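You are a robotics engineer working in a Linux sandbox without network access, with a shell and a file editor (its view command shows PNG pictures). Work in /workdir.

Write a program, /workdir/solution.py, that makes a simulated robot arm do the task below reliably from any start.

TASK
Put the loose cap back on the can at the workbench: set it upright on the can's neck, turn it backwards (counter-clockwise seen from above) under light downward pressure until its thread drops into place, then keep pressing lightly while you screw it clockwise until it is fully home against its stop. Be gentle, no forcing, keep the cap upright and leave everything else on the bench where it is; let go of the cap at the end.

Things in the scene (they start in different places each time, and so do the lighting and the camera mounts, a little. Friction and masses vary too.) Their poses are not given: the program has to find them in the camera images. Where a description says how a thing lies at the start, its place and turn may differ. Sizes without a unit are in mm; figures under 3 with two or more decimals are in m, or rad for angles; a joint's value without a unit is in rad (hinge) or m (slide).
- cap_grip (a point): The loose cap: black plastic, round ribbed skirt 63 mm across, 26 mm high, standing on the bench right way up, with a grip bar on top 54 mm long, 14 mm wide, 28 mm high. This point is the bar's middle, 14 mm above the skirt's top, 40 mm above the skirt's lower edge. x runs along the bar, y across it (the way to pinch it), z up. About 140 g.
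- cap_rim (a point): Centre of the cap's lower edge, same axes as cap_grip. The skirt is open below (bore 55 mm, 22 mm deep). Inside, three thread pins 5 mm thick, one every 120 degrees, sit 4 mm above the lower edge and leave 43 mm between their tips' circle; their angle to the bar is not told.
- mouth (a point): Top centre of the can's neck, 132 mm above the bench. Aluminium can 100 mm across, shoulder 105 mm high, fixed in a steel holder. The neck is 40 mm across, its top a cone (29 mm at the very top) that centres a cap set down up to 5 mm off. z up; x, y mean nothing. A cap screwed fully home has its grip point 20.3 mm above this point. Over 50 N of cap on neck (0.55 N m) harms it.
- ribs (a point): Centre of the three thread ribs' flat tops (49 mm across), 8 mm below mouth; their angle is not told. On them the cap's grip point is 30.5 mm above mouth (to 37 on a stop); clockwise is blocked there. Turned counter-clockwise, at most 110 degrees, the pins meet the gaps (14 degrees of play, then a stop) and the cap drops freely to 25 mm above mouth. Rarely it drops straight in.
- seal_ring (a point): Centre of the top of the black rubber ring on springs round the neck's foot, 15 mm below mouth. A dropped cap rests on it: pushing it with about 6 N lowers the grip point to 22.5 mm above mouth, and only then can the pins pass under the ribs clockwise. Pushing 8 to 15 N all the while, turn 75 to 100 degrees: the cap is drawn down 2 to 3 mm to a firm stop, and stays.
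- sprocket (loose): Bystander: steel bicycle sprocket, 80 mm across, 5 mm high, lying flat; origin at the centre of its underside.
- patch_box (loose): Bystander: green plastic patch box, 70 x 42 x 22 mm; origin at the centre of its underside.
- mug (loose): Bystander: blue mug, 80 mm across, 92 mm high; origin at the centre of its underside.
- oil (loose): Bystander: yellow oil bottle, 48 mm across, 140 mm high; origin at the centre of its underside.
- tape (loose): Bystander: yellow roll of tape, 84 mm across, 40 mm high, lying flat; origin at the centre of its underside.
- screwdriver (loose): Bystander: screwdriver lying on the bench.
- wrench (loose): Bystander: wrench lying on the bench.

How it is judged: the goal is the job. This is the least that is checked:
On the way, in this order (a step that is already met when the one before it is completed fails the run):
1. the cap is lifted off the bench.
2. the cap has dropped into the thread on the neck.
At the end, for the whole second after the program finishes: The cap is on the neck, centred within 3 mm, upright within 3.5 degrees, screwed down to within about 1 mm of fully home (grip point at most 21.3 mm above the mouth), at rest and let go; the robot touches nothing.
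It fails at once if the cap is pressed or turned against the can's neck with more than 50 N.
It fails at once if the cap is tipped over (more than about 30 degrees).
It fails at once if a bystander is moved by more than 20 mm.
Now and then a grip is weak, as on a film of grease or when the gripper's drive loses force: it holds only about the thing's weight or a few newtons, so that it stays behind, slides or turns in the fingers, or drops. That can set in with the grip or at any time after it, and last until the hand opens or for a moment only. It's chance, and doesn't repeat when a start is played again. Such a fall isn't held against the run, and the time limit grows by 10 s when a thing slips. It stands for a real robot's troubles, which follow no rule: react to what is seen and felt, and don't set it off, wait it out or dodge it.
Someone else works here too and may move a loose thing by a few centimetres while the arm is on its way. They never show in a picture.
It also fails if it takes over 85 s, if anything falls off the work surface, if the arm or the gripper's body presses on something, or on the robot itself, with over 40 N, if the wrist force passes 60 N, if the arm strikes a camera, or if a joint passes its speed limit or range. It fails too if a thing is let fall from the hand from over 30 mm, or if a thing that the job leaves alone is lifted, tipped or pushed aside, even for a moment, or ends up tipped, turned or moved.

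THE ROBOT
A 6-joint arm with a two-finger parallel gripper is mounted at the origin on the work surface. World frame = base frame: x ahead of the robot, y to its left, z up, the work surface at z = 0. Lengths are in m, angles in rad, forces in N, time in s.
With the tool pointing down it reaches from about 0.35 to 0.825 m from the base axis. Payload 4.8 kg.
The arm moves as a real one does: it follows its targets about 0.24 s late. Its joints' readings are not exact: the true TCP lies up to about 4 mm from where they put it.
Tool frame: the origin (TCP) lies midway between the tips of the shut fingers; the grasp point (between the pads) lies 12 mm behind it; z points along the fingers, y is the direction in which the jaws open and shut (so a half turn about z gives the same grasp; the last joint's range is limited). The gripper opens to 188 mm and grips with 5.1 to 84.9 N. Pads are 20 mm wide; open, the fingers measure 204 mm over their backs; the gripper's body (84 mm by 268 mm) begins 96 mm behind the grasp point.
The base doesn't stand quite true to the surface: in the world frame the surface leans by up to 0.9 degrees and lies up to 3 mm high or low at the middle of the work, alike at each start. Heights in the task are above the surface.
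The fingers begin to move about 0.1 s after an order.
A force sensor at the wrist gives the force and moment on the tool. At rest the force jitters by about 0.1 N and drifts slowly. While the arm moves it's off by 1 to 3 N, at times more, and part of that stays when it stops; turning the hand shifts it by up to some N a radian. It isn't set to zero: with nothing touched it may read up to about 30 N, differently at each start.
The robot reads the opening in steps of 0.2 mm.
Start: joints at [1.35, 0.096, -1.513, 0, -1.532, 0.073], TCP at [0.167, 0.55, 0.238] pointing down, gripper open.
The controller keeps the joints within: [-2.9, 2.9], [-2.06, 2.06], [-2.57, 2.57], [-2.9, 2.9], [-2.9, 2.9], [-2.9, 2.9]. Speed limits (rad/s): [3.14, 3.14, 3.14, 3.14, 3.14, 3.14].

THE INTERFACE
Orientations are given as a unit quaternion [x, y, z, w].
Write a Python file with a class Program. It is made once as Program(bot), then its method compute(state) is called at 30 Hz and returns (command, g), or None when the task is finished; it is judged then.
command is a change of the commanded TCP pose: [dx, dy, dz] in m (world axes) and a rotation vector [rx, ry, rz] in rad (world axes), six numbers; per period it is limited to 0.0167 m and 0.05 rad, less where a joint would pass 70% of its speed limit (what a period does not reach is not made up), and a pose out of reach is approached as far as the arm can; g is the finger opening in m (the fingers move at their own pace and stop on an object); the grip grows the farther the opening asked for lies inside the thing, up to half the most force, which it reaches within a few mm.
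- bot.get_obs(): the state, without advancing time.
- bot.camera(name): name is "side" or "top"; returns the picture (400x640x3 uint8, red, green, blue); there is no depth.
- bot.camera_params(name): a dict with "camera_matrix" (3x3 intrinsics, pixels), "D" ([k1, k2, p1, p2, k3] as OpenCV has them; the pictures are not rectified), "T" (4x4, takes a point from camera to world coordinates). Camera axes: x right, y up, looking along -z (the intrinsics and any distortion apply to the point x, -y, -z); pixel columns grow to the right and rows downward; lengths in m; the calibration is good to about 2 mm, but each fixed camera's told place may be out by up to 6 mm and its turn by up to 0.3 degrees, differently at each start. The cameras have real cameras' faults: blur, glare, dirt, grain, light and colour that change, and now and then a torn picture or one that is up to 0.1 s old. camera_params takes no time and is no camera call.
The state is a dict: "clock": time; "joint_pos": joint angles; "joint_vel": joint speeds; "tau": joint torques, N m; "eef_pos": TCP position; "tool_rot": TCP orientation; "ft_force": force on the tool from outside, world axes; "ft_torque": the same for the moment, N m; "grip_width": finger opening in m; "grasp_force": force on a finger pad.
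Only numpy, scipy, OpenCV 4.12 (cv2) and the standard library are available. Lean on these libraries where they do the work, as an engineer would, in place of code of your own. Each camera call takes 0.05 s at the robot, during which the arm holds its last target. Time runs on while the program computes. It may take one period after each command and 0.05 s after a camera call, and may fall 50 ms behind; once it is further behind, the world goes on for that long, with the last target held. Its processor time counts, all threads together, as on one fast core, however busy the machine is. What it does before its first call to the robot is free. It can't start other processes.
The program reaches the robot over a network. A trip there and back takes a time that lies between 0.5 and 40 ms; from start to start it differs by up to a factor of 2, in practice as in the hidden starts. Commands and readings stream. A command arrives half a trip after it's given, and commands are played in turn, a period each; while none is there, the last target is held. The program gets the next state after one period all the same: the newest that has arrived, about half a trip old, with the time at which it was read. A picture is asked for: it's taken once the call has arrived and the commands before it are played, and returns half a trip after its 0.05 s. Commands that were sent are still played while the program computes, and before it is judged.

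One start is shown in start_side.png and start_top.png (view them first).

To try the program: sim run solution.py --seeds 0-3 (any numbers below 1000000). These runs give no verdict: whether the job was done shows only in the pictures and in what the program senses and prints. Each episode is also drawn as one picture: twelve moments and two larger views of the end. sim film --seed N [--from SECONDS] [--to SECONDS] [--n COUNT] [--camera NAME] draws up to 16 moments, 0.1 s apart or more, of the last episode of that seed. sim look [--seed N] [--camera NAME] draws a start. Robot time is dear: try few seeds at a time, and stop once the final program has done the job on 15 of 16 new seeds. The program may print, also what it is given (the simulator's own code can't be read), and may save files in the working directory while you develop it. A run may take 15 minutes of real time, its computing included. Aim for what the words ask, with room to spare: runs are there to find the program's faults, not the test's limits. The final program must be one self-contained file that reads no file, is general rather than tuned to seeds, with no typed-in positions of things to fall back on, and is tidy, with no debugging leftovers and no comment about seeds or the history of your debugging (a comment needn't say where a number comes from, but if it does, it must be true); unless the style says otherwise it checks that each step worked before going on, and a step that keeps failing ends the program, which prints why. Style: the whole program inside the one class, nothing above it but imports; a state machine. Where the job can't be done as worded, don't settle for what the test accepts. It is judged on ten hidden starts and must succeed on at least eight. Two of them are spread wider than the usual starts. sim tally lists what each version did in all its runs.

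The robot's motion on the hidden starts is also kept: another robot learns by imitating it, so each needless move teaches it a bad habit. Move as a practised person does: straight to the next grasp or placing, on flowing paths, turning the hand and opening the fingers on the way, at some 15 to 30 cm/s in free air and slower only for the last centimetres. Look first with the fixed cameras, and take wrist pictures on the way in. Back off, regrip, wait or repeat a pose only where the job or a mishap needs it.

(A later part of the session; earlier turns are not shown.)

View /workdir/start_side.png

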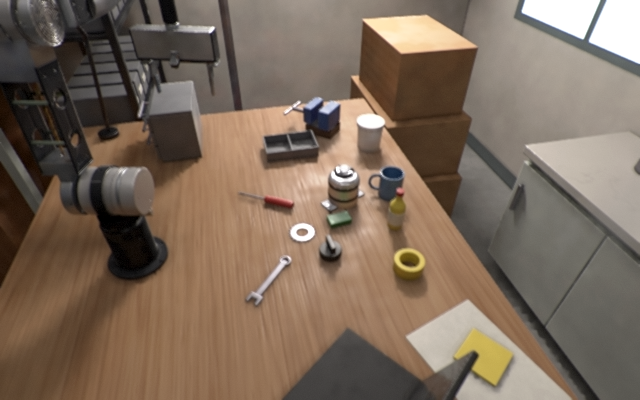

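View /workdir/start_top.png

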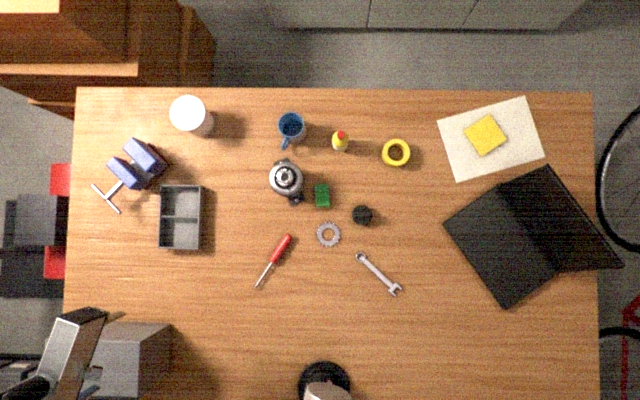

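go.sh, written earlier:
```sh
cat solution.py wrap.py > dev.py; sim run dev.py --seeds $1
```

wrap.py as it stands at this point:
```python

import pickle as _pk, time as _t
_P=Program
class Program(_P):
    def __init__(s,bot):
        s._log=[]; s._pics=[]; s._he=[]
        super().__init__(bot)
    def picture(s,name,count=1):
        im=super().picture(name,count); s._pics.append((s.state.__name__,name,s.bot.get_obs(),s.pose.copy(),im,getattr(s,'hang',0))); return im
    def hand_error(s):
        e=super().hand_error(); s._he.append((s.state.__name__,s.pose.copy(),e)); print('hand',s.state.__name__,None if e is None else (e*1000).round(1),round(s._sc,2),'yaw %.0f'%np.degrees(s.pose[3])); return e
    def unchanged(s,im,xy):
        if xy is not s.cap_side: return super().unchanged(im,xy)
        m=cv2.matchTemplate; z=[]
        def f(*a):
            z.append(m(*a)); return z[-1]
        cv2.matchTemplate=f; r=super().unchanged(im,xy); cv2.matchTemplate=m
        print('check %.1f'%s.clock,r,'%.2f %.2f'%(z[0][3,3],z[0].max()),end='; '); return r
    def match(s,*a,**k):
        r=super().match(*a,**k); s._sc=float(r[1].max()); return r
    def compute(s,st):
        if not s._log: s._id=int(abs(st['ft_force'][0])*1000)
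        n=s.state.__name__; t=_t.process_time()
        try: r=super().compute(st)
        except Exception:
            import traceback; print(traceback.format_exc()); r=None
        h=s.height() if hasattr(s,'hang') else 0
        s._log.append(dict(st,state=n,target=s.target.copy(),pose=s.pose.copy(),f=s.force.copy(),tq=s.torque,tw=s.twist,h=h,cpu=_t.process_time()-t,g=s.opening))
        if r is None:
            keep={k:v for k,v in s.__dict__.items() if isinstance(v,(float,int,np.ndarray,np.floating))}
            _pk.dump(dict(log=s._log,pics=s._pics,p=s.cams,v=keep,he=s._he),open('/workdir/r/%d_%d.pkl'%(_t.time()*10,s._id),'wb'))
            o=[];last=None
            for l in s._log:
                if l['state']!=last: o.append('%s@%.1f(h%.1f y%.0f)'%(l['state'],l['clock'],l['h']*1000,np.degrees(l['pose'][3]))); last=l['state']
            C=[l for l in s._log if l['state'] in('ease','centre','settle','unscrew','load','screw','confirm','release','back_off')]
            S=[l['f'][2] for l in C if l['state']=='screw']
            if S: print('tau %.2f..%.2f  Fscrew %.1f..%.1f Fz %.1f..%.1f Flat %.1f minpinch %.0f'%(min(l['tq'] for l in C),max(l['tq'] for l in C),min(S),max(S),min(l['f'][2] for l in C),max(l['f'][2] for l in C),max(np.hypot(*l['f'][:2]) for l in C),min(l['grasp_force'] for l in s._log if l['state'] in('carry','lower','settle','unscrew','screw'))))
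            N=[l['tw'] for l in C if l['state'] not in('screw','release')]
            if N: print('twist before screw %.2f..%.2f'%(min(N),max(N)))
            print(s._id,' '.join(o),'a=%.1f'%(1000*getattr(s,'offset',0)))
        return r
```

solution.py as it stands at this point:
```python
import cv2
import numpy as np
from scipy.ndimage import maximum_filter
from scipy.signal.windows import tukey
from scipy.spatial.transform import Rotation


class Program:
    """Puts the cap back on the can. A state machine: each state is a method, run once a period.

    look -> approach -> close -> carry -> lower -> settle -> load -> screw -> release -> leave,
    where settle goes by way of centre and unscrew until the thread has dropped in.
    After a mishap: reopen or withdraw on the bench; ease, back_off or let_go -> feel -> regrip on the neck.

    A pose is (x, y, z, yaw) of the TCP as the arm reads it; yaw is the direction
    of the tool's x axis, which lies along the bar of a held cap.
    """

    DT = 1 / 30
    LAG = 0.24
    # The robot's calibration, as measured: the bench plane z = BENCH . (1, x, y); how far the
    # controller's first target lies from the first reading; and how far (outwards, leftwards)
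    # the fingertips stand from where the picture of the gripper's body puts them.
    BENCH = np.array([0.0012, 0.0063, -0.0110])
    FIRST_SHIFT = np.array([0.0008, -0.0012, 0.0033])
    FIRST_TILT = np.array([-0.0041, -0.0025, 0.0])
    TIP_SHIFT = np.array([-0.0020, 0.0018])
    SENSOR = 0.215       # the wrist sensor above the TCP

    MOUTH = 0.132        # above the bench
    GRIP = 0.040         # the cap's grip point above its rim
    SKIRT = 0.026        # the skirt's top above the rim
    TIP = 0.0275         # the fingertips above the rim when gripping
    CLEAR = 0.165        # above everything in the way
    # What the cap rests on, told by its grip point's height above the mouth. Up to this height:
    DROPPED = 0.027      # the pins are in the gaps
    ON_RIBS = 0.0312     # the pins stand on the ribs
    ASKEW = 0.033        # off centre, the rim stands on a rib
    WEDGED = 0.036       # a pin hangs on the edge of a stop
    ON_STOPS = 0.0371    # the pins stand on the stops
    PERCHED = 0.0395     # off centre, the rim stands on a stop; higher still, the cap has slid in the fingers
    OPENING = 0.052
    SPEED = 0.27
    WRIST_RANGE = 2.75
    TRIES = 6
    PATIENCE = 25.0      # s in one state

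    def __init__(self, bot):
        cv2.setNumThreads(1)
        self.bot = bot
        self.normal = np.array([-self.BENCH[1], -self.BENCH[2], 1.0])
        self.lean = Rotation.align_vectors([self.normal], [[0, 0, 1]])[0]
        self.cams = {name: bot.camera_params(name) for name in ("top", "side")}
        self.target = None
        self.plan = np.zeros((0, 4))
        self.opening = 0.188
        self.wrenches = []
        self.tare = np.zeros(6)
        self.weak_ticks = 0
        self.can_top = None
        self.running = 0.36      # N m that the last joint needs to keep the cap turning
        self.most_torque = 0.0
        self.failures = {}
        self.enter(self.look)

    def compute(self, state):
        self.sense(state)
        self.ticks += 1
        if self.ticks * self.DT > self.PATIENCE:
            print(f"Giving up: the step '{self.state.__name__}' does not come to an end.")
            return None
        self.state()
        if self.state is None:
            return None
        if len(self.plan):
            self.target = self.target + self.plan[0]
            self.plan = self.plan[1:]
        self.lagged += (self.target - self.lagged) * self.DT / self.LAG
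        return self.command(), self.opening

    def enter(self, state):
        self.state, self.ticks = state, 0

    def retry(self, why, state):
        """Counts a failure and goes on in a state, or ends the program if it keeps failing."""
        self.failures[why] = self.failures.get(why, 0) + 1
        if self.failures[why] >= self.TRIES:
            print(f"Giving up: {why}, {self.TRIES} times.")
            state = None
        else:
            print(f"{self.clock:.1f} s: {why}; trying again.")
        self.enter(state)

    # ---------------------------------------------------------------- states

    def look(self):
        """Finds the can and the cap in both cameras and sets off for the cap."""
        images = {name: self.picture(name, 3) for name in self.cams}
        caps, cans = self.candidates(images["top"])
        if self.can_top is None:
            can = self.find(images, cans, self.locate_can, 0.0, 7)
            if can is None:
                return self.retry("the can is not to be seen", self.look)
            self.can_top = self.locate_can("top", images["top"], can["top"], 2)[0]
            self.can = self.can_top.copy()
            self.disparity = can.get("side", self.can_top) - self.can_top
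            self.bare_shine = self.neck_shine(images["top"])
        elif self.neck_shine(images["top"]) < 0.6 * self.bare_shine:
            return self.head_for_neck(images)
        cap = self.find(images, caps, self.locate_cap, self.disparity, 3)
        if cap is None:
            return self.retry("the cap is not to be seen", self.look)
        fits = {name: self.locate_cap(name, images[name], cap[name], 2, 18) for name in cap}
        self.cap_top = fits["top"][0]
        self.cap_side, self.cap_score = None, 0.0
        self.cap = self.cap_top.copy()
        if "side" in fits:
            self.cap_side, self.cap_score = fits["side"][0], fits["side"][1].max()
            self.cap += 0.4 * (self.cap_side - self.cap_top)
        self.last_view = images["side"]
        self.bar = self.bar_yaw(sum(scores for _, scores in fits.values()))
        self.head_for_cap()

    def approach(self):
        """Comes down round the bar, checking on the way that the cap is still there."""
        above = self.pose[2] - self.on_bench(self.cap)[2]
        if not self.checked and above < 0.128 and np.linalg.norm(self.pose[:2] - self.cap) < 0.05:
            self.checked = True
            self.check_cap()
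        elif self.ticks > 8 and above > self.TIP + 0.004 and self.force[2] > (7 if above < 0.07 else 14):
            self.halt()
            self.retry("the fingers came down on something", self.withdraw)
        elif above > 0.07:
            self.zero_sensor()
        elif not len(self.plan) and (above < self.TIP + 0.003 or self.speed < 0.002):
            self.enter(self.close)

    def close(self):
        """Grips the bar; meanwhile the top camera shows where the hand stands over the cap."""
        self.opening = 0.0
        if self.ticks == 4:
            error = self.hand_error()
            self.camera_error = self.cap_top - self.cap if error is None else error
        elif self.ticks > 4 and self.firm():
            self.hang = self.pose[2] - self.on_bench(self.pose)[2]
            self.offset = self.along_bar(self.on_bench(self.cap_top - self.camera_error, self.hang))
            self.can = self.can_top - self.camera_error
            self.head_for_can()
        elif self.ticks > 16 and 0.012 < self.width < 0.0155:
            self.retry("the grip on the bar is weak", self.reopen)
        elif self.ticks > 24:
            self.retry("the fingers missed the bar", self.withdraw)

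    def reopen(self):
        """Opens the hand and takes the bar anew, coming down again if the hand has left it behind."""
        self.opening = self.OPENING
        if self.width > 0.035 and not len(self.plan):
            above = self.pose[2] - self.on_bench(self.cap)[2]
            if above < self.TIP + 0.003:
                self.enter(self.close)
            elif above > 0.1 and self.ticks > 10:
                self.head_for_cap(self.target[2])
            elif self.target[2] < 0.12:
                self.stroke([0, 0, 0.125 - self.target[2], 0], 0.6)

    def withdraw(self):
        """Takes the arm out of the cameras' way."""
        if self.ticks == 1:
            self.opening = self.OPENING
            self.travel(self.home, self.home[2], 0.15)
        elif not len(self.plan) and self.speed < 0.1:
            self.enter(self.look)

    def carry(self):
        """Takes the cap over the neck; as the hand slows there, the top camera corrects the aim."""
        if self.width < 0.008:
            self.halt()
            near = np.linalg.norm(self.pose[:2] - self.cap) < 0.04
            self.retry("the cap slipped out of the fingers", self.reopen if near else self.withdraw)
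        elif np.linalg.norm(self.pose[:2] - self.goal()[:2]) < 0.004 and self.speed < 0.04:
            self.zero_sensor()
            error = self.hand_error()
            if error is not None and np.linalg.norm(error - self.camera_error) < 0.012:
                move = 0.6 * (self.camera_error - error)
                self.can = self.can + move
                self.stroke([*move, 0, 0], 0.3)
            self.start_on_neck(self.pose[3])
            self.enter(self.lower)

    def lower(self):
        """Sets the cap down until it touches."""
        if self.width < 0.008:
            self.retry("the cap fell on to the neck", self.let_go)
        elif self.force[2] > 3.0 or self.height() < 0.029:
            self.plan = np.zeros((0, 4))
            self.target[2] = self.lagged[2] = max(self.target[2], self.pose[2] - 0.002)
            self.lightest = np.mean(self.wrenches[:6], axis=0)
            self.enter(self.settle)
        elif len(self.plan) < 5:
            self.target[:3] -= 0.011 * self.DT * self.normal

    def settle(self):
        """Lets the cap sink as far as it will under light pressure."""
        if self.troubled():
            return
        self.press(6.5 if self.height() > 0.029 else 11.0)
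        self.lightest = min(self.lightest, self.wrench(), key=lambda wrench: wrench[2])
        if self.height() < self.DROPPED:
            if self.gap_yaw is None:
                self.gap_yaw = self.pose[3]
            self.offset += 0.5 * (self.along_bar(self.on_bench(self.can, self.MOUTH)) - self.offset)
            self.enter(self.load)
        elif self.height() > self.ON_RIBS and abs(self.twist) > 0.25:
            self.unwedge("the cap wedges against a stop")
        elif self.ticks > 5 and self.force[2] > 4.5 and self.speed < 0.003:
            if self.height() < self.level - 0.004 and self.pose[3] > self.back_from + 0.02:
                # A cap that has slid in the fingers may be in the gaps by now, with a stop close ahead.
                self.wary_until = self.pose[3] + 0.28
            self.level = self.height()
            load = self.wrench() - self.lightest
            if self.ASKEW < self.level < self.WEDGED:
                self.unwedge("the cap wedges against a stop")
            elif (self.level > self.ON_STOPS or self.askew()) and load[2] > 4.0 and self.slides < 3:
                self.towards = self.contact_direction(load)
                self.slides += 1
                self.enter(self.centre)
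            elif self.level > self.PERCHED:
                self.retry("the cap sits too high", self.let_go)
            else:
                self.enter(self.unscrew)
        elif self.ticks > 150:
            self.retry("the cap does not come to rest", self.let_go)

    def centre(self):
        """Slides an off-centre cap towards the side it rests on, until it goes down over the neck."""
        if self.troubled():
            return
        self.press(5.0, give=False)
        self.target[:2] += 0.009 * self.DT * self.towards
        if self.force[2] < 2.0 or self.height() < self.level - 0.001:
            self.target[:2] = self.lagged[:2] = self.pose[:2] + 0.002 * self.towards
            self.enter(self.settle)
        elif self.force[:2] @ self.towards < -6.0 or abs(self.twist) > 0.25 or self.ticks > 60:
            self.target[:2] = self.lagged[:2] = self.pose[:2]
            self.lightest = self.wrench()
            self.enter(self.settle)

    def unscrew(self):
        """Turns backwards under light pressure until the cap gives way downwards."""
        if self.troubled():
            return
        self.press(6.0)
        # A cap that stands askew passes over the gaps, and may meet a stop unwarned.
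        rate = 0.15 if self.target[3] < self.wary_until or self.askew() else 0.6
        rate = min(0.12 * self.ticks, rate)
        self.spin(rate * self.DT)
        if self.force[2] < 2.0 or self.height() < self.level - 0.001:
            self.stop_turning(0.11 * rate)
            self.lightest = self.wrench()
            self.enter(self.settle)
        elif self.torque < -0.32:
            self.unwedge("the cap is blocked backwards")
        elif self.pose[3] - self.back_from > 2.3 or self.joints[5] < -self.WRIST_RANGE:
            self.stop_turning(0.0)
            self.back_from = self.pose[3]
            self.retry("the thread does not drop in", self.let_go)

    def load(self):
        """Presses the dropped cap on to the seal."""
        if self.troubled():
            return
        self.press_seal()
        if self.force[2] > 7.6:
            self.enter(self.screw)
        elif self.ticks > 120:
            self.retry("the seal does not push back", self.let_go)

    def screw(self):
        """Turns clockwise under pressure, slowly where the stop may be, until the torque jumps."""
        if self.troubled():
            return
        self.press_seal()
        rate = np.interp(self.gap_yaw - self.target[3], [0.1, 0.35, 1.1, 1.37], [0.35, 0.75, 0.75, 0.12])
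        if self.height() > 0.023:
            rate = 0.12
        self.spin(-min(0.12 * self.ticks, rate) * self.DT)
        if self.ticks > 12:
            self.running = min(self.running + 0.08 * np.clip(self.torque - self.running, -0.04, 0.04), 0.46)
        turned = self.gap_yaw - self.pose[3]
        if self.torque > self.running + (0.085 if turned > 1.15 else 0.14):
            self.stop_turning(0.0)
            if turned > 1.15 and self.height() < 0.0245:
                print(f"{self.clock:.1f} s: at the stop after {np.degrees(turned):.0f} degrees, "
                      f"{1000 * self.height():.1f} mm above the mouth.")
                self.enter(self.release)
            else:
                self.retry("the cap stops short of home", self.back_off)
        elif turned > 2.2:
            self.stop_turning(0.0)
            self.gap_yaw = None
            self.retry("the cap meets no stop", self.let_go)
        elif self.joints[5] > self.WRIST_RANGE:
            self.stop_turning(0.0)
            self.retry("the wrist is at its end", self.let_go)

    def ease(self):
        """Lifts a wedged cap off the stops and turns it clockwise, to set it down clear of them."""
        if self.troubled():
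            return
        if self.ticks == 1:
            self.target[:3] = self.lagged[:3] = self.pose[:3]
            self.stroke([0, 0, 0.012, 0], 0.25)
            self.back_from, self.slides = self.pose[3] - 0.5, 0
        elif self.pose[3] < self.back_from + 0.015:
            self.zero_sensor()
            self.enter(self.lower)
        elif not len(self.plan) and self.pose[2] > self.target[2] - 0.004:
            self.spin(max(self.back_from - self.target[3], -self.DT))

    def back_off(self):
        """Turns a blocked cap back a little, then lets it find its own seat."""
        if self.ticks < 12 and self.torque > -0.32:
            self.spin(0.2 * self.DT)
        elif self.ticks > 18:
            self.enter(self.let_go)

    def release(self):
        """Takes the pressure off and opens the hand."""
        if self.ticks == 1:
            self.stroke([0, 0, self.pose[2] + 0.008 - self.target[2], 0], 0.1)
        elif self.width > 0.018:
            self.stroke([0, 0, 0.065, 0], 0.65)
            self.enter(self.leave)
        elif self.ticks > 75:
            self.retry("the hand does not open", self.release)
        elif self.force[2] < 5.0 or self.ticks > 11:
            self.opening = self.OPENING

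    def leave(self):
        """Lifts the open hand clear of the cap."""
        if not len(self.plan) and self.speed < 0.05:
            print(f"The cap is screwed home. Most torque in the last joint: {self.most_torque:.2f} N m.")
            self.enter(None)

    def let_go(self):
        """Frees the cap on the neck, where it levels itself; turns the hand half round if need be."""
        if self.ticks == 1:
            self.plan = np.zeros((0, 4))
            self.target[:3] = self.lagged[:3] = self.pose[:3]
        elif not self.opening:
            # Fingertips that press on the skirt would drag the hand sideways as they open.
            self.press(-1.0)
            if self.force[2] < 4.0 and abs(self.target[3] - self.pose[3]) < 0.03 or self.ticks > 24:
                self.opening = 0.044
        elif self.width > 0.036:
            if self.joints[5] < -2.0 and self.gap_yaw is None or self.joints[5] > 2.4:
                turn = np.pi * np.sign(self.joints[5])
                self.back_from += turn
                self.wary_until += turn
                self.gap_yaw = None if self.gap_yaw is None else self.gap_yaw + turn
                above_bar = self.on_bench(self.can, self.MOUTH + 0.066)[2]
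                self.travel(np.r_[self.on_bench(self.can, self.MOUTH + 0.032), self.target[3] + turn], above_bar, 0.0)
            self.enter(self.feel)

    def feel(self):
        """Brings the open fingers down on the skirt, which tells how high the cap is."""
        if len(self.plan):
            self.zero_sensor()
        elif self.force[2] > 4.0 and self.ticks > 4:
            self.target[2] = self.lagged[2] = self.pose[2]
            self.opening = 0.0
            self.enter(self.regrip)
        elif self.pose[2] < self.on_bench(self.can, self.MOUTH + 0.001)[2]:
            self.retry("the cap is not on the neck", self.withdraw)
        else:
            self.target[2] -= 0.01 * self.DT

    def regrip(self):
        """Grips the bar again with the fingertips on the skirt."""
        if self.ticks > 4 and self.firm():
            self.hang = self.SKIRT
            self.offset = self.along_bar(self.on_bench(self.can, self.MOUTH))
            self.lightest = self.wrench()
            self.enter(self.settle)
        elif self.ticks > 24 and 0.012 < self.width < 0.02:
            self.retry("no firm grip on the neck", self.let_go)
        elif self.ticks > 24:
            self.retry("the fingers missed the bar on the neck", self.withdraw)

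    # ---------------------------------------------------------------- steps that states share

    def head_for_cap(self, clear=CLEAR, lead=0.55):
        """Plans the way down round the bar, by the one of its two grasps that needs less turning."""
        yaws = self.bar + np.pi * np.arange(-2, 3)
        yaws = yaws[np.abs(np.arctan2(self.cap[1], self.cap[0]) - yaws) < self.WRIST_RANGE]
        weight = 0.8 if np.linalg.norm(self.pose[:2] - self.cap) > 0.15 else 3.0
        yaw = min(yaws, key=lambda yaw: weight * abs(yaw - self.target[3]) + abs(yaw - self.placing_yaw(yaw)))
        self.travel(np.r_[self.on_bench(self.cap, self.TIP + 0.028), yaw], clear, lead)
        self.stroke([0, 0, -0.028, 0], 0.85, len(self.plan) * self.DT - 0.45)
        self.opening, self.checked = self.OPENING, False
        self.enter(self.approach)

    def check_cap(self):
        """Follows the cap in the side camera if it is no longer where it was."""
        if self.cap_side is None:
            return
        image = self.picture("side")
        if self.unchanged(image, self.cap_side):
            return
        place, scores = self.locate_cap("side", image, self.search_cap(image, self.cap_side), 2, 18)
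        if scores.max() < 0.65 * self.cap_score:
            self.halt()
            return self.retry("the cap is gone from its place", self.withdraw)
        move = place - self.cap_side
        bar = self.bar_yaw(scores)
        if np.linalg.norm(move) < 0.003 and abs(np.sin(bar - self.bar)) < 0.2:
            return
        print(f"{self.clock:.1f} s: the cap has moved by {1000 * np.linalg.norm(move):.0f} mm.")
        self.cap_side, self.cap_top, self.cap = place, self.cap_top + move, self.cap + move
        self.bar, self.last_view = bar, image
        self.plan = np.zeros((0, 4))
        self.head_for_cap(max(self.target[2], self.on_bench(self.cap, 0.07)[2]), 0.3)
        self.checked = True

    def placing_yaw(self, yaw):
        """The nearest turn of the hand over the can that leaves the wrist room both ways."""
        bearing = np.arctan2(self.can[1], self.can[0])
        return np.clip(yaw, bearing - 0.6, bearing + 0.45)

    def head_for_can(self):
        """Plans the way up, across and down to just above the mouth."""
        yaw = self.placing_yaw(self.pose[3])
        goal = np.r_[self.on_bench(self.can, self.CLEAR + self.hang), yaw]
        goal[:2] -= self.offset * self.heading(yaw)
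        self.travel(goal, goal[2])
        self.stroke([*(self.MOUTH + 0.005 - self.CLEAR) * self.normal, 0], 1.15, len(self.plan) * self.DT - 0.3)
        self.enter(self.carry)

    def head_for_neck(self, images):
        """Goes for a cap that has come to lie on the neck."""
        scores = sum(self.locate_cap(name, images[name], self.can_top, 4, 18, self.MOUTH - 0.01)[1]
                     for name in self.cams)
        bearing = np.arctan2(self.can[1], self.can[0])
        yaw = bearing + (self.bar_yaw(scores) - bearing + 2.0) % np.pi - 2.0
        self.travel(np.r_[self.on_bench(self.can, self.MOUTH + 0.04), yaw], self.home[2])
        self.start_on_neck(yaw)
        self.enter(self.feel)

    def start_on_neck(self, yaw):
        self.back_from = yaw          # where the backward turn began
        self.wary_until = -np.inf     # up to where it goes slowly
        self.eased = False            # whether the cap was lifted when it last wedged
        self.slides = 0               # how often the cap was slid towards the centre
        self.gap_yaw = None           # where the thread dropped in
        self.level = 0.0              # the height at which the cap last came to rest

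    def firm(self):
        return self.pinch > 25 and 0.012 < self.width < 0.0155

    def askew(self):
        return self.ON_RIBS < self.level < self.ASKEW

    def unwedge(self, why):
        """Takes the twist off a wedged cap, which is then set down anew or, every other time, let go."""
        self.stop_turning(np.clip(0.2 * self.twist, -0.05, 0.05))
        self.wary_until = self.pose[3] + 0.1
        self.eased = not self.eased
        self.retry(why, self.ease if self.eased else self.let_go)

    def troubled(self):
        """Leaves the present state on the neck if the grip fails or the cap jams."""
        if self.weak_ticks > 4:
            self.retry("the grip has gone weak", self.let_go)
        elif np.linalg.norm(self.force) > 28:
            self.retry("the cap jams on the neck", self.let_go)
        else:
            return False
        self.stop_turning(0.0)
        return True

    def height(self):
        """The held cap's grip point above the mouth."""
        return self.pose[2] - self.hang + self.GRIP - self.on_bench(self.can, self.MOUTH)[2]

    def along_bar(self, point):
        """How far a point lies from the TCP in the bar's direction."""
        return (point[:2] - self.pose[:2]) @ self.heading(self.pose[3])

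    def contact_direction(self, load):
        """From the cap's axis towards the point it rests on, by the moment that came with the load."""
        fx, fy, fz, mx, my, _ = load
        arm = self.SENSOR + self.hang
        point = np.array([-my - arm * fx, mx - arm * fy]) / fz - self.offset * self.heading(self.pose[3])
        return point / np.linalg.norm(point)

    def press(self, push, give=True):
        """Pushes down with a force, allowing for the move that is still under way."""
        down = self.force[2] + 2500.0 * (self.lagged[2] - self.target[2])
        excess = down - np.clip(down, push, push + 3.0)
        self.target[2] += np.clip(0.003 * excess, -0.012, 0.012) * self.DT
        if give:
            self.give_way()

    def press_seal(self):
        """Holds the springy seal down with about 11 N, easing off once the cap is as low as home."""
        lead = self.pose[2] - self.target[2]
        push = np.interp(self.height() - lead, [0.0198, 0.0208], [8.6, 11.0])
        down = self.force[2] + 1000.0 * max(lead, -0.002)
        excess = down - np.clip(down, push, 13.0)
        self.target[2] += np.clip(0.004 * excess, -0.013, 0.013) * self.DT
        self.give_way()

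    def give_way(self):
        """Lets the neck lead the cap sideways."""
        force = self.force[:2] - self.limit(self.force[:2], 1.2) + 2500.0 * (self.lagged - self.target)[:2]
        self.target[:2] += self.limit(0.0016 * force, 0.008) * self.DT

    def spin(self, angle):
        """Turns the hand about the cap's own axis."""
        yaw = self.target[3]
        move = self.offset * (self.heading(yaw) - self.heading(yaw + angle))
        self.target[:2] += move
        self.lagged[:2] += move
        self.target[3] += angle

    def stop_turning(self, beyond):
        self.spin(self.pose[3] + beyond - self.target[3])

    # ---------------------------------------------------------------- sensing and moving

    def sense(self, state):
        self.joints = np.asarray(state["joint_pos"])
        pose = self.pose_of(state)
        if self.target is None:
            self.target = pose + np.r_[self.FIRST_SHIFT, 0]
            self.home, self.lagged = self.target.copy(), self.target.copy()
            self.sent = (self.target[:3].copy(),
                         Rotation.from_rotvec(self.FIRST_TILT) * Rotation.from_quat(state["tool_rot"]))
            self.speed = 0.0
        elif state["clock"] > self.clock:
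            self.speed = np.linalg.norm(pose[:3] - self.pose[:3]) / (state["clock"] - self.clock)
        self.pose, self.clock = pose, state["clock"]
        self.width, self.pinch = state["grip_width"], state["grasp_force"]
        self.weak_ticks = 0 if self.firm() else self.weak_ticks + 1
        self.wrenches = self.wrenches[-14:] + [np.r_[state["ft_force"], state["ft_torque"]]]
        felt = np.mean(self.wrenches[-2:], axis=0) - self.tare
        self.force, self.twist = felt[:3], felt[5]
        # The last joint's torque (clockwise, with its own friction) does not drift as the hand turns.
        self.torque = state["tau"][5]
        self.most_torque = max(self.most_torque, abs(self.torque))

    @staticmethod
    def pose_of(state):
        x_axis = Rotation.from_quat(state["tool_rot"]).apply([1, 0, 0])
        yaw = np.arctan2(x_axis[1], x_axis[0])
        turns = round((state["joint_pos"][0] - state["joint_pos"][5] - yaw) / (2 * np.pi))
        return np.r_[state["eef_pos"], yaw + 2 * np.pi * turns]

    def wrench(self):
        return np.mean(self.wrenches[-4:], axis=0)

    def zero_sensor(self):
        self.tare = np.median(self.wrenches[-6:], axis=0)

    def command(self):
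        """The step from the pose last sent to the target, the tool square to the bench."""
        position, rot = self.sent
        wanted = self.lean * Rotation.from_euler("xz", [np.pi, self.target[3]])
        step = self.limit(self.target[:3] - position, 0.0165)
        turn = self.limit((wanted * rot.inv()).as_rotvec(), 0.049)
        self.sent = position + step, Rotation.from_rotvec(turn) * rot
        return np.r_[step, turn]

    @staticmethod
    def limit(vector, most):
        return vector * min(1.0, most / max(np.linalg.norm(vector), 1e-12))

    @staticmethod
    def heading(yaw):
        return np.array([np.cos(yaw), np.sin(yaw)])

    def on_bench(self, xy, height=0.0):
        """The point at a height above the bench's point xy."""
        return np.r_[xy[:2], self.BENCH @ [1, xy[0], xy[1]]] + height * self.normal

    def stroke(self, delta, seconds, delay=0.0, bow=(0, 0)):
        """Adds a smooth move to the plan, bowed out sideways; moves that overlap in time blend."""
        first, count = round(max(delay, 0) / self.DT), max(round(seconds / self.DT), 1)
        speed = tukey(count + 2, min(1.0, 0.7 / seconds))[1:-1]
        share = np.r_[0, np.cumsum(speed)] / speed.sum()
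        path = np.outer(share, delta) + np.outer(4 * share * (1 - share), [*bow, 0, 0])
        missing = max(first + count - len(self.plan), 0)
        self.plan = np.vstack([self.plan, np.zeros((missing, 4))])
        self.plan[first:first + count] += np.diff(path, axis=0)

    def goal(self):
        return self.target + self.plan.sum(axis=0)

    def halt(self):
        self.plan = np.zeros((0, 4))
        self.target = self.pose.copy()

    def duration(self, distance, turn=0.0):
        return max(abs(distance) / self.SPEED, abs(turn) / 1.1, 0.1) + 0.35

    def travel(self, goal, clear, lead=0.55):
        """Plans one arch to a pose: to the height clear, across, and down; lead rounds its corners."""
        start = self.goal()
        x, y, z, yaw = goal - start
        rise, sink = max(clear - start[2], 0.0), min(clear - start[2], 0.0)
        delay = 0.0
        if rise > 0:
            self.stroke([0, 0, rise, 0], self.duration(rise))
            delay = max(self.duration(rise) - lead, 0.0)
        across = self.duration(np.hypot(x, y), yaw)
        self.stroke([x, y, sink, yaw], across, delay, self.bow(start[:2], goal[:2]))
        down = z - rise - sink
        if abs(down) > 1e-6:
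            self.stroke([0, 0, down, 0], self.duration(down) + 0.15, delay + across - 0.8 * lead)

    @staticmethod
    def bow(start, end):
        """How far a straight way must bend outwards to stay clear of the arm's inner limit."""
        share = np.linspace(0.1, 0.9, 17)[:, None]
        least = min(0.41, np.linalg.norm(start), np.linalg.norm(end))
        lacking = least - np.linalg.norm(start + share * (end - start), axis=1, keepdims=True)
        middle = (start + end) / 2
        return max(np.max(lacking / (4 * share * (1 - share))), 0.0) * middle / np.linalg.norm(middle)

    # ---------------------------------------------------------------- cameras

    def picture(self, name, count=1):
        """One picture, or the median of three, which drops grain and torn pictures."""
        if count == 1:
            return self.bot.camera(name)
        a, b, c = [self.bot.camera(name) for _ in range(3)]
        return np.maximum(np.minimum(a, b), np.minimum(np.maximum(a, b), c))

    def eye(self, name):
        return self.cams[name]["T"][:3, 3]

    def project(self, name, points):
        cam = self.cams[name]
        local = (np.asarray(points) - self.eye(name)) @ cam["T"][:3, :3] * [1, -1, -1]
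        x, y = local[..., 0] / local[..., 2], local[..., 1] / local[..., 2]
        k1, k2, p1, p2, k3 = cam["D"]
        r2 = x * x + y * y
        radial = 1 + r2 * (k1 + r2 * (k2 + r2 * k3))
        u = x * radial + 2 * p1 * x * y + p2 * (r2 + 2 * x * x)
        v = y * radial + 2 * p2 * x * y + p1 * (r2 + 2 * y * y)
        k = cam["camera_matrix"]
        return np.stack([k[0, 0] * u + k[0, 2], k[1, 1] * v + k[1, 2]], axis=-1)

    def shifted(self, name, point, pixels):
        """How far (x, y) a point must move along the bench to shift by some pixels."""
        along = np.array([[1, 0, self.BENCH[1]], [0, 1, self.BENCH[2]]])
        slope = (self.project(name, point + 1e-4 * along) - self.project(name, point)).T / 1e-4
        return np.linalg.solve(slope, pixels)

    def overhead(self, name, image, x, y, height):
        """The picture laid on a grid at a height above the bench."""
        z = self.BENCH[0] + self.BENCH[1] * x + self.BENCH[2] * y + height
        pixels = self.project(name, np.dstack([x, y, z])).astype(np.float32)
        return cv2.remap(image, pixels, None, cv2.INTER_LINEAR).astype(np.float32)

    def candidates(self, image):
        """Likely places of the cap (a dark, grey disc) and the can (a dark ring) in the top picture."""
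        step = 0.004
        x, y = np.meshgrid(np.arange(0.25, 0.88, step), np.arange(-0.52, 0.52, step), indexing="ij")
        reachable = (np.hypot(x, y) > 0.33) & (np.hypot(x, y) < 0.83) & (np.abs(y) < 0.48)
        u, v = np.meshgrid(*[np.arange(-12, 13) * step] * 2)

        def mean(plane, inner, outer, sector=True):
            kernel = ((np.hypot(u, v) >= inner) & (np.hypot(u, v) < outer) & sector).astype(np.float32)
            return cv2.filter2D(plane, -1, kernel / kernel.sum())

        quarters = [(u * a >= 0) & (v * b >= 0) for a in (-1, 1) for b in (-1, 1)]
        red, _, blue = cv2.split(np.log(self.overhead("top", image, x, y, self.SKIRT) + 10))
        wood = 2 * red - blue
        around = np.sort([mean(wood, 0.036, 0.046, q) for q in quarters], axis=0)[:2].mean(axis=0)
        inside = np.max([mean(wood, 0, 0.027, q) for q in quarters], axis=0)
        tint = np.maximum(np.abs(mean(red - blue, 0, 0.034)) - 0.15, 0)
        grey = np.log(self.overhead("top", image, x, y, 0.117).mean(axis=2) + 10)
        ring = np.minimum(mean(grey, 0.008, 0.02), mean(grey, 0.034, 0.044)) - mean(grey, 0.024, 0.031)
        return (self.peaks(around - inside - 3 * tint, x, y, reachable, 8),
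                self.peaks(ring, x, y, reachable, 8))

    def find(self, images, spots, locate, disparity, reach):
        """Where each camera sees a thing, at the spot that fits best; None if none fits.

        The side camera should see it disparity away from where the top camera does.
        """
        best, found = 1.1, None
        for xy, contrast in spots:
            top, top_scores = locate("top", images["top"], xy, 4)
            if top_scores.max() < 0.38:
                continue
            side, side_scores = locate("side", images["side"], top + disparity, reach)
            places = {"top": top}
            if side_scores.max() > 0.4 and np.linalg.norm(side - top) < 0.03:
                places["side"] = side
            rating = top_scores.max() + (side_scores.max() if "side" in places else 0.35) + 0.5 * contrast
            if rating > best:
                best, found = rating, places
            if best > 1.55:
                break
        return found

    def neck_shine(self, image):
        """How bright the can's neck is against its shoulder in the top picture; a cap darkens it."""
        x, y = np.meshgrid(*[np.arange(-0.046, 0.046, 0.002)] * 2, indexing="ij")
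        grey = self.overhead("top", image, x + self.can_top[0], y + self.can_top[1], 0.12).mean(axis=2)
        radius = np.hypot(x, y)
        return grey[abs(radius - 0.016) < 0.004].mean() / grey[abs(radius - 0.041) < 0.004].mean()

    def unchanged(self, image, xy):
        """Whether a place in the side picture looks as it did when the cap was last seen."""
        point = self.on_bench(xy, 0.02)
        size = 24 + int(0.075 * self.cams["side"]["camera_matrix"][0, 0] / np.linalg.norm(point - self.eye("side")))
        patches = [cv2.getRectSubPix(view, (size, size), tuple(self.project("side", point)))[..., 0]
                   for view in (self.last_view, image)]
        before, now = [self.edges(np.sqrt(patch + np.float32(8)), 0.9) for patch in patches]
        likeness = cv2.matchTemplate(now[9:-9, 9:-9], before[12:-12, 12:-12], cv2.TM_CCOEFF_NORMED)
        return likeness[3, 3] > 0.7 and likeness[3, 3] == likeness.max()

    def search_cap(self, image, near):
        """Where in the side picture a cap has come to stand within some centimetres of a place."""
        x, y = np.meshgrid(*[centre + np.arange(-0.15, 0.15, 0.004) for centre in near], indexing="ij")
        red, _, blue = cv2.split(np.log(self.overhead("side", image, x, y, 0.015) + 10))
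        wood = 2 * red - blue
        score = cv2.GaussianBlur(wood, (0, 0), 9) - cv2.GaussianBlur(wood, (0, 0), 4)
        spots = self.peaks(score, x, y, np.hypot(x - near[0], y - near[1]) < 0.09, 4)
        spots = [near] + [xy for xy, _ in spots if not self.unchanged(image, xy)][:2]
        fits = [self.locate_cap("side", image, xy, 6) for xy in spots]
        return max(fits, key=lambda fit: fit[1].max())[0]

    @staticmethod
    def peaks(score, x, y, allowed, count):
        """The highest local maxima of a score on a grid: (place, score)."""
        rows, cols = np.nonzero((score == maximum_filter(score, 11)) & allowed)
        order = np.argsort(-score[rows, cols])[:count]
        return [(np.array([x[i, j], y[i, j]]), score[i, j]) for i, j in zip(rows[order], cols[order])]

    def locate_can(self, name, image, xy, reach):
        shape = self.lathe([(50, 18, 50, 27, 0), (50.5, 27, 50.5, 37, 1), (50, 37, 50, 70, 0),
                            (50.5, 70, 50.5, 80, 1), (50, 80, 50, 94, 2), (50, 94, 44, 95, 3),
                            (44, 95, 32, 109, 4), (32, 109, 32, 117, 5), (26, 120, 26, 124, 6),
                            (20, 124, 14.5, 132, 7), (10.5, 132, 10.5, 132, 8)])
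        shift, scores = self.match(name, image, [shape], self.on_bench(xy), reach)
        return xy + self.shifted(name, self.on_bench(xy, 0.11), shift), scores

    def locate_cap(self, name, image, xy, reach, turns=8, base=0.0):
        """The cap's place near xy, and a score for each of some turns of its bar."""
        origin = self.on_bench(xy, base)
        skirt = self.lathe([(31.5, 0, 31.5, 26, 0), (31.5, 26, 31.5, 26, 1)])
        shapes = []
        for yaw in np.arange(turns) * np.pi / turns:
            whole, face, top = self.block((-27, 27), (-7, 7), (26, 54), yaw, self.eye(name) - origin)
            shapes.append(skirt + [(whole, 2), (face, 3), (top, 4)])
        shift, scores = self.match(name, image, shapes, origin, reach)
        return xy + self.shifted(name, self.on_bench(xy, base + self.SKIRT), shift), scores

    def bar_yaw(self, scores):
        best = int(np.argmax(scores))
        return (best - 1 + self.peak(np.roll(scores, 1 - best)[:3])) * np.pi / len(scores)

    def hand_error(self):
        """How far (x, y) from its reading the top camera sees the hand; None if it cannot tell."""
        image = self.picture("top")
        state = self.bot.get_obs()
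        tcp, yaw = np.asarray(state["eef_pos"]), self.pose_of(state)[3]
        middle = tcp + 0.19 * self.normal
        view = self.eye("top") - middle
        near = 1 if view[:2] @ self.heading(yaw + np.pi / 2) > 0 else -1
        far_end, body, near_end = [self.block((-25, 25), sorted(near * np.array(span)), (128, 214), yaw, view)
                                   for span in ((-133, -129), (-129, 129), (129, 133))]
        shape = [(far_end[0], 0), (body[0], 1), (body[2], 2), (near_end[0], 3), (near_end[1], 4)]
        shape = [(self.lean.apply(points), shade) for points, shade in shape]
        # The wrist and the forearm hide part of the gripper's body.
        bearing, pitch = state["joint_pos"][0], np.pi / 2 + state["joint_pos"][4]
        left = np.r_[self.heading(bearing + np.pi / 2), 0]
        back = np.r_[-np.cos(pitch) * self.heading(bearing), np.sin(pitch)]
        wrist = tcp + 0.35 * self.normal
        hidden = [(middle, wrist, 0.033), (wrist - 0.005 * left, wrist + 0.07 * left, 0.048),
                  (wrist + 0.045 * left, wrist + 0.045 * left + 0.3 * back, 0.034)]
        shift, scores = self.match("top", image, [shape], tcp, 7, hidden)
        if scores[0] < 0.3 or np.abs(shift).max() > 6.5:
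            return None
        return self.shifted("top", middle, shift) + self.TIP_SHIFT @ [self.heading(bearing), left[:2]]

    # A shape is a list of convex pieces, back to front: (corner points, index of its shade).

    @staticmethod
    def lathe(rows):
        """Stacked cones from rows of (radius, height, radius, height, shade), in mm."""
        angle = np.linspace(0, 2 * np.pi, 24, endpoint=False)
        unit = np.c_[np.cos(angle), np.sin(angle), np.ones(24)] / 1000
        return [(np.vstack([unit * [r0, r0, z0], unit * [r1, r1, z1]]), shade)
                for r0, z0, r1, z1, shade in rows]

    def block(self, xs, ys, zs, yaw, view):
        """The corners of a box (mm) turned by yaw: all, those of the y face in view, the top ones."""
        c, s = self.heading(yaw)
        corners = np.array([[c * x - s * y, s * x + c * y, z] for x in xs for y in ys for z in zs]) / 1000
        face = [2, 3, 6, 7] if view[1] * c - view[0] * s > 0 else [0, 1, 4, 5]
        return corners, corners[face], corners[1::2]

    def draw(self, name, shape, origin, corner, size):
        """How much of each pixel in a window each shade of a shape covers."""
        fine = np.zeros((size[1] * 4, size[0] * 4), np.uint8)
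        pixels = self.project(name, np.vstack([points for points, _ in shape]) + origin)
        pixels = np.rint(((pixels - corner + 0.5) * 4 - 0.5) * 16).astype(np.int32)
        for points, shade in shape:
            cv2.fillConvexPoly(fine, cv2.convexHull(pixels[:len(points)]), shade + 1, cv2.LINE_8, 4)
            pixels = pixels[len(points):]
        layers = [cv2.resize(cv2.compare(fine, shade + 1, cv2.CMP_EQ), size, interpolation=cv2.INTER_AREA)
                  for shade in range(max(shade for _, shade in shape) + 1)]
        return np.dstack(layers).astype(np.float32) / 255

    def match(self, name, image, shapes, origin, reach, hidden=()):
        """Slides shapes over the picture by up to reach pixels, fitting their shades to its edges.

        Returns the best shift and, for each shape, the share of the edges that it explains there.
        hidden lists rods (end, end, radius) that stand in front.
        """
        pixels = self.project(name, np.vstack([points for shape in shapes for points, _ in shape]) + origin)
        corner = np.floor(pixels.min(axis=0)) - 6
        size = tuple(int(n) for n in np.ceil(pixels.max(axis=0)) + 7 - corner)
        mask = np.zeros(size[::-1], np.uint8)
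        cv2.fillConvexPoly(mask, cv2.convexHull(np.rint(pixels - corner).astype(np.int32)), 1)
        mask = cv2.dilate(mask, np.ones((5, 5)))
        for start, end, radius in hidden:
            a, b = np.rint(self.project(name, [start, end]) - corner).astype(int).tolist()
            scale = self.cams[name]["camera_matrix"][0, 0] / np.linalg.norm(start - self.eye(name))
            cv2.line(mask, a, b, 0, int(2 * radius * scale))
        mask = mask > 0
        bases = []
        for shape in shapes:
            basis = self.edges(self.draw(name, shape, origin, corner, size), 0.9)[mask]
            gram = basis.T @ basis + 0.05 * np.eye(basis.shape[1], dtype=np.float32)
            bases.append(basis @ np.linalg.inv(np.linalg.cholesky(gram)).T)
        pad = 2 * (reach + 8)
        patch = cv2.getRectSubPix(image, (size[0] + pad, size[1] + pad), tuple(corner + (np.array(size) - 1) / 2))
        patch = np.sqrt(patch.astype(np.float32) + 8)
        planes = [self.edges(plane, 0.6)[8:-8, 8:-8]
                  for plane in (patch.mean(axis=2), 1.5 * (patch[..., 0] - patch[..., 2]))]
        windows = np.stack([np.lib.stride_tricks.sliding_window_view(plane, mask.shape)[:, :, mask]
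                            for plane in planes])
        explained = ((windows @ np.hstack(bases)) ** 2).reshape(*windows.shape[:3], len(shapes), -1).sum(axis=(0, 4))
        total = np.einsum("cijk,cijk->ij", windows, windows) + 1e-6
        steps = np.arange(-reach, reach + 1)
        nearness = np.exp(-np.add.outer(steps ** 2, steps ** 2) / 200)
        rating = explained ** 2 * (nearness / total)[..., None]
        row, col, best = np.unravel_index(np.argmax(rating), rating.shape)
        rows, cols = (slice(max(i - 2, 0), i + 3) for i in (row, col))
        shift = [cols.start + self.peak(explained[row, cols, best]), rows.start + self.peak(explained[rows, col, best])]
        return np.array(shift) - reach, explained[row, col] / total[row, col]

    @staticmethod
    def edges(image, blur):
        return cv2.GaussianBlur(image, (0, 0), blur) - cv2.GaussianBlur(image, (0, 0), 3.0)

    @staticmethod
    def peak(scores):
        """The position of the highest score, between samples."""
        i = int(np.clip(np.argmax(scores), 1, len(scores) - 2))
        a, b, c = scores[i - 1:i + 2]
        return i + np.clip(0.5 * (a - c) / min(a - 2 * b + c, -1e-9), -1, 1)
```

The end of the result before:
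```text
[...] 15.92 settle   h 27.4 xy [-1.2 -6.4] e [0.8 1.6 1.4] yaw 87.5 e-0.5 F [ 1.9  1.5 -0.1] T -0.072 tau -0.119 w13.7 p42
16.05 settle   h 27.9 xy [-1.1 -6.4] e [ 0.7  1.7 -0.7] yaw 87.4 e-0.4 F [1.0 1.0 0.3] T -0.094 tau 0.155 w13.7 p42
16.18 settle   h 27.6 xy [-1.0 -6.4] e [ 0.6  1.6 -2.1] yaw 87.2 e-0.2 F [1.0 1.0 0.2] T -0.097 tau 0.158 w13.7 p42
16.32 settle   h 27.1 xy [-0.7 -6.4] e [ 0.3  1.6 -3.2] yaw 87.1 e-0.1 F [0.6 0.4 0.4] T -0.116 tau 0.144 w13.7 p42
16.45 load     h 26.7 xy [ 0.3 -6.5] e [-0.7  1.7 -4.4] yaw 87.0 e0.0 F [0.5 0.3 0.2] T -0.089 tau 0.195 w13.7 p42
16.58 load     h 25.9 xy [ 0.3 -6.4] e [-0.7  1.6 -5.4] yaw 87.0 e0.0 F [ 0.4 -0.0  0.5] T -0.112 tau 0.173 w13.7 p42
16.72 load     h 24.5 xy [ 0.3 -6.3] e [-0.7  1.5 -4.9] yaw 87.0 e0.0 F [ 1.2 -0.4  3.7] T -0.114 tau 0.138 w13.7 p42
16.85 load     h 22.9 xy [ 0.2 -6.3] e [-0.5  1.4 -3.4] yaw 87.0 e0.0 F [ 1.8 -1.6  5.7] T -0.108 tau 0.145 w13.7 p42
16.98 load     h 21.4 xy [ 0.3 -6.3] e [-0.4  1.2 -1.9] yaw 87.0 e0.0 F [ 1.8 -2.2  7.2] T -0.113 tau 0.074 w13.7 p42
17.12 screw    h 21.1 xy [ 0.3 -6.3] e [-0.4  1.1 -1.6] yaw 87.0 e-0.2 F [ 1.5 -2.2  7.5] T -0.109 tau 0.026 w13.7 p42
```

```bash
cd /workdir && python3 - <<'E'
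s=open('solution.py').read()
def rep(a,b):
    global s
    assert s.count(a)==1,(s.count(a),a)
    s=s.replace(a,b)
rep("WEDGED = 0.036  ","WEDGED = 0.0355 ")
rep("ON_STOPS = 0.0371","ON_STOPS = 0.0366")
rep("""            if self.height() < self.level - 0.004 and self.pose[3] > self.back_from + 0.02:
                # A cap that has slid in the fingers may be in the gaps by now, with a stop close ahead.
                self.wary_until = self.pose[3] + 0.28
""","")
rep("self.height() > self.ON_RIBS and abs(self.twist) > 0.25:","self.height() > self.ON_RIBS and self.twisted():")
rep("""            elif (self.level > self.ON_STOPS or self.askew()) and load[2] > 4.0 and self.slides < 3:
""","""            elif off_centre and load[2] > 4.0 and self.slides < 3:
""")
rep("""            load = self.wrench() - self.lightest
""","""            off_centre = self.ON_RIBS < self.level <= self.ASKEW or self.level > self.ON_STOPS
            load = self.wrench() - self.lightest
""")
rep("or abs(self.twist) > 0.25 or self.ticks > 60","or self.twisted() or self.ticks > 60")
rep("""        # A cap that stands askew passes over the gaps, and may meet a stop unwarned.
        rate = 0.15 if self.target[3] < self.wary_until or self.askew() else 0.6
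""","""        # Only pins that slide on the ribs warn of a stop, by dropping into the gaps before it.
        rate = 0.6 if self.level < self.ON_RIBS and self.target[3] > self.wary_until else 0.17
""")
rep("""            self.lightest = self.wrench()
            self.enter(self.settle)
        elif self.torque < -0.32:
""","""            self.lightest = self.wrench()
            if self.level > self.ON_STOPS:
                # A cap that has slid in the fingers may be in the gaps by now, with a stop close ahead.
                self.wary_until = self.pose[3] + 0.28
            self.enter(self.settle)
        elif self.torque < -0.32:
""")
rep("        if self.force[2] > 7.6:\n","        if self.force[2] > 7.6 and (self.height() < 0.0235 or self.ticks > 45):\n")
rep('''    def askew(self):
        return self.ON_RIBS < self.level < self.ASKEW
''','''    def twisted(self):
        """Whether the neck twists the cap, allowing for the sensor's drift as the hand turns."""
        return abs(self.twist) > 0.25 + 0.2 * abs(self.pose[3] - self.back_from)
''')
open('solution.py','w').write(s)
w=open('wrap.py').read()
w=w.replace("N=[l['tw'] for l in C if l['state'] not in('screw','release')]","N=[l['tq'] for l in C if l['state'] not in('screw','release')]").replace("twist before","tau before")
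open('wrap.py','w').write(w)
E
sh go.sh 103,110-114
```

```text
seed 103: ran (24.24 s, 0.25 s of it while the program computed)
  peaks (forces smoothed over 0.04 s; joint_speed as a share of its limit): {'wrist_N': 10.81, 'joint_speed': 0.32}; upsets: ['cap was moved 18 mm at 2.5 s']
  printed:
    check 3.2 False 0.31 0.93; 3.2 s: the cap has moved by 19 mm.
    hand close [-3.2 12.6] 0.8 yaw -51
    hand carry [-2.6 11.3] 0.73 yaw -46
    10.3 s: the cap wedges against a stop; trying again.
    21.6 s: at the stop after 86 degrees, 18.7 mm above the mouth.
    The cap is screwed home. Most torque in the last joint: 0.54 N m.
    tau -0.24..0.54  Fscrew 8.0..13.1 Fz -2.4..13.1 Flat 7.1 minpinch 42
    tau before screw -0.24..0.47
    3883 look@0.0(h0.0 y73) approach@0.6(h0.0 y73) close@4.7(h0.0 y-51) carry@5.0(h-94.6 y-50) lower@6.9(h61.9 y-46) settle@8.3(h37.3 y-46) centre@8.5(h36.9 y-46) settle@9.5(h34.3 y-46) centre@10.2(h31.9 y-46) settle@10.3(h31.9 y-46) ease@10.3(h31.9 y-46) lower@11.9(h46.5 y-74) settle@12.8(h37.4 y-75) centre@13.0(h37.1 y-75) settle@14.3(h34.7 y-74) unscrew@15.7(h30.0 y-75) settle@16.5(h27.3 y-69) load@16.6(h26.8 y-68) screw@17.6(h20.6 y-68) release@21.6(h18.7 y-154) leave@22.1(h22.9 y-154) a=12.7
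seed 110: ran (16.89 s, 0.13 s of it while the program computed)
  peaks (forces smoothed over 0.04 s; joint_speed as a share of its limit): {'wrist_N': 10.36, 'joint_speed': 0.26}
  printed:
    check 2.8 True 1.00 1.00; hand close [-15.    1.5] 0.84 yaw 22
    hand carry [-14.2   2.9] 0.68 yaw 19
    14.3 s: at the stop after 87 degrees, 18.7 mm above the mouth.
    The cap is screwed home. Most torque in the last joint: 0.56 N m.
    tau -0.32..0.56  Fscrew 7.8..12.7 Fz -3.6..12.7 Flat 3.9 minpinch 42
    tau before screw -0.32..0.19
    11971 look@0.0(h0.0 y73) approach@0.5(h0.0 y73) close@3.7(h0.0 y22) carry@4.0(h-95.3 y22) lower@6.2(h63.8 y19) settle@8.2(h30.1 y19) unscrew@8.4(h30.0 y19) settle@9.1(h27.8 y31) load@9.2(h26.6 y34) screw@10.1(h20.8 y34) release@14.3(h18.7 y-55) leave@14.8(h22.9 y-55) a=9.4
seed 111: ran (21.62 s, 0.17 s of it while the program computed)
  peaks (forces smoothed over 0.04 s; joint_speed as a share of its limit): {'wrist_N': 9.81, 'joint_speed': 0.24}
  printed:
    check 4.5 True 0.98 0.98; hand close [-4.1 -5.1] 0.62 yaw -25
    hand carry [-1.9 -6.4] 0.45 yaw -12
    19.0 s: at the stop after 89 degrees, 18.5 mm above the mouth.
    The cap is screwed home. Most torque in the last joint: 0.57 N m.
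    tau -0.27..0.57  Fscrew 7.4..11.2 Fz -1.9..11.7 Flat 2.0 minpinch 42
    tau before screw -0.27..0.19
    9991 look@0.0(h0.0 y73) approach@0.5(h0.0 y73) close@5.4(h0.0 y-25) carry@5.8(h-86.1 y-25) lower@8.9(h63.7 y-12) settle@10.2(h37.0 y-12) centre@11.1(h31.5 y-12) settle@11.3(h30.1 y-12) unscrew@11.5(h29.9 y-12) settle@13.1(h28.8 y31) load@13.8(h26.6 y34) screw@14.8(h20.8 y34) release@19.1(h18.5 y-55) leave@19.5(h22.8 y-55) a=0.5
seed 112: ran (18.98 s, 0.17 s of it while the program computed)
  peaks (forces smoothed over 0.04 s; joint_speed as a share of its limit): {'wrist_N': 12.67, 'joint_speed': 0.25}
  printed:
    check 4.1 True 0.99 0.99; hand close [-2.4  7.4] 0.65 yaw -12
    hand carry [-5.8  3.1] 0.52 yaw -11
    16.3 s: at the stop after 89 degrees, 18.7 mm above the mouth.
    The cap is screwed home. Most torque in the last joint: 0.63 N m.
    tau -0.29..0.63  Fscrew 7.6..14.1 Fz -3.2..14.1 Flat 3.7 minpinch 42
    tau before screw -0.29..0.26
    20534 look@0.0(h0.0 y73) approach@0.5(h0.0 y73) close@5.0(h0.0 y-12) carry@5.4(h-87.0 y-12) lower@8.0(h65.3 y-11) settle@10.1(h30.2 y-11) unscrew@10.3(h30.0 y-11) settle@11.0(h28.6 y1) load@11.2(h26.9 y4) screw@12.0(h20.7 y4) release@16.4(h18.7 y-85) leave@16.9(h22.9 y-86) a=4.2
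seed 113: ran (18.33 s, 0.14 s of it while the program computed)
  peaks (forces smoothed over 0.04 s; joint_speed as a share of its limit): {'wrist_N': 11.25, 'joint_speed': 0.27}
  printed:
    check 2.7 True 0.99 0.99; hand close [1.8 3.3] 0.6 yaw -16
    hand carry [2.8 9.9] 0.52 yaw -15
    15.7 s: at the stop after 91 degrees, 18.8 mm above the mouth.
    The cap is screwed home. Most torque in the last joint: 0.56 N m.
    tau -0.25..0.56  Fscrew 7.8..12.6 Fz -5.8..12.6 Flat 5.6 minpinch 42
    tau before screw -0.25..0.21
    9602 look@0.0(h0.0 y73) approach@0.5(h0.0 y73) close@3.6(h0.0 y-16) carry@4.0(h-97.2 y-16) lower@7.1(h64.4 y-15) settle@8.4(h37.4 y-15) unscrew@9.5(h30.2 y-15) settle@10.1(h28.9 y-4) load@10.4(h26.7 y-1) screw@11.1(h21.1 y-1) release@15.8(h18.8 y-93) leave@16.2(h22.1 y-93) a=1.7
seed 114: ran (24.12 s, 0.13 s of it while the program computed)
  peaks (forces smoothed over 0.04 s; joint_speed as a share of its limit): {'wrist_N': 14.12, 'joint_speed': 0.31}
  printed:
    check 3.1 True 0.98 0.98; hand close [ 2.7 -4.2] 0.6 yaw 73
    hand carry [-7.9 -4.4] 0.63 yaw 5
    11.6 s: the cap is blocked backwards; trying again.
    21.5 s: at the stop after 82 degrees, 18.8 mm above the mouth.
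    The cap is screwed home. Most torque in the last joint: 0.48 N m.
    tau -0.41..0.48  Fscrew 8.0..12.1 Fz -2.0..16.0 Flat 9.5 minpinch 42
    tau before screw -0.41..0.22
    2669 look@0.0(h0.0 y73) approach@0.5(h0.0 y73) close@4.0(h0.0 y73) carry@4.3(h-95.5 y73) lower@6.8(h63.7 y4) settle@8.1(h37.5 y4) centre@8.9(h32.1 y4) settle@10.1(h32.6 y4) centre@10.5(h32.2 y4) settle@11.2(h32.3 y4) unscrew@11.4(h32.3 y4) ease@11.7(h32.0 y4) lower@13.2(h43.2 y-24) settle@14.2(h37.9 y-24) centre@14.4(h37.6 y-24) settle@15.5(h35.1 y-24) unscrew@16.9(h30.0 y-24) settle@17.1(h28.6 y-23) load@17.4(h26.4 y-22) screw@18.1(h20.7 y-22) release@21.6(h18.8 y-105) leave@22.0(h20.3 y-105) a=0.8
seed 103 drawn, picture: /workdir/pics/film_65_103.png
seed 110 drawn, picture: /workdir/pics/film_65_110.png
seed 111 drawn, picture: /workdir/pics/film_65_111.png
seed 112 drawn, picture: /workdir/pics/film_65_112.png
seed 113 drawn, picture: /workdir/pics/film_65_113.png
seed 114 drawn, picture: /workdir/pics/film_65_114.png
6 run
```

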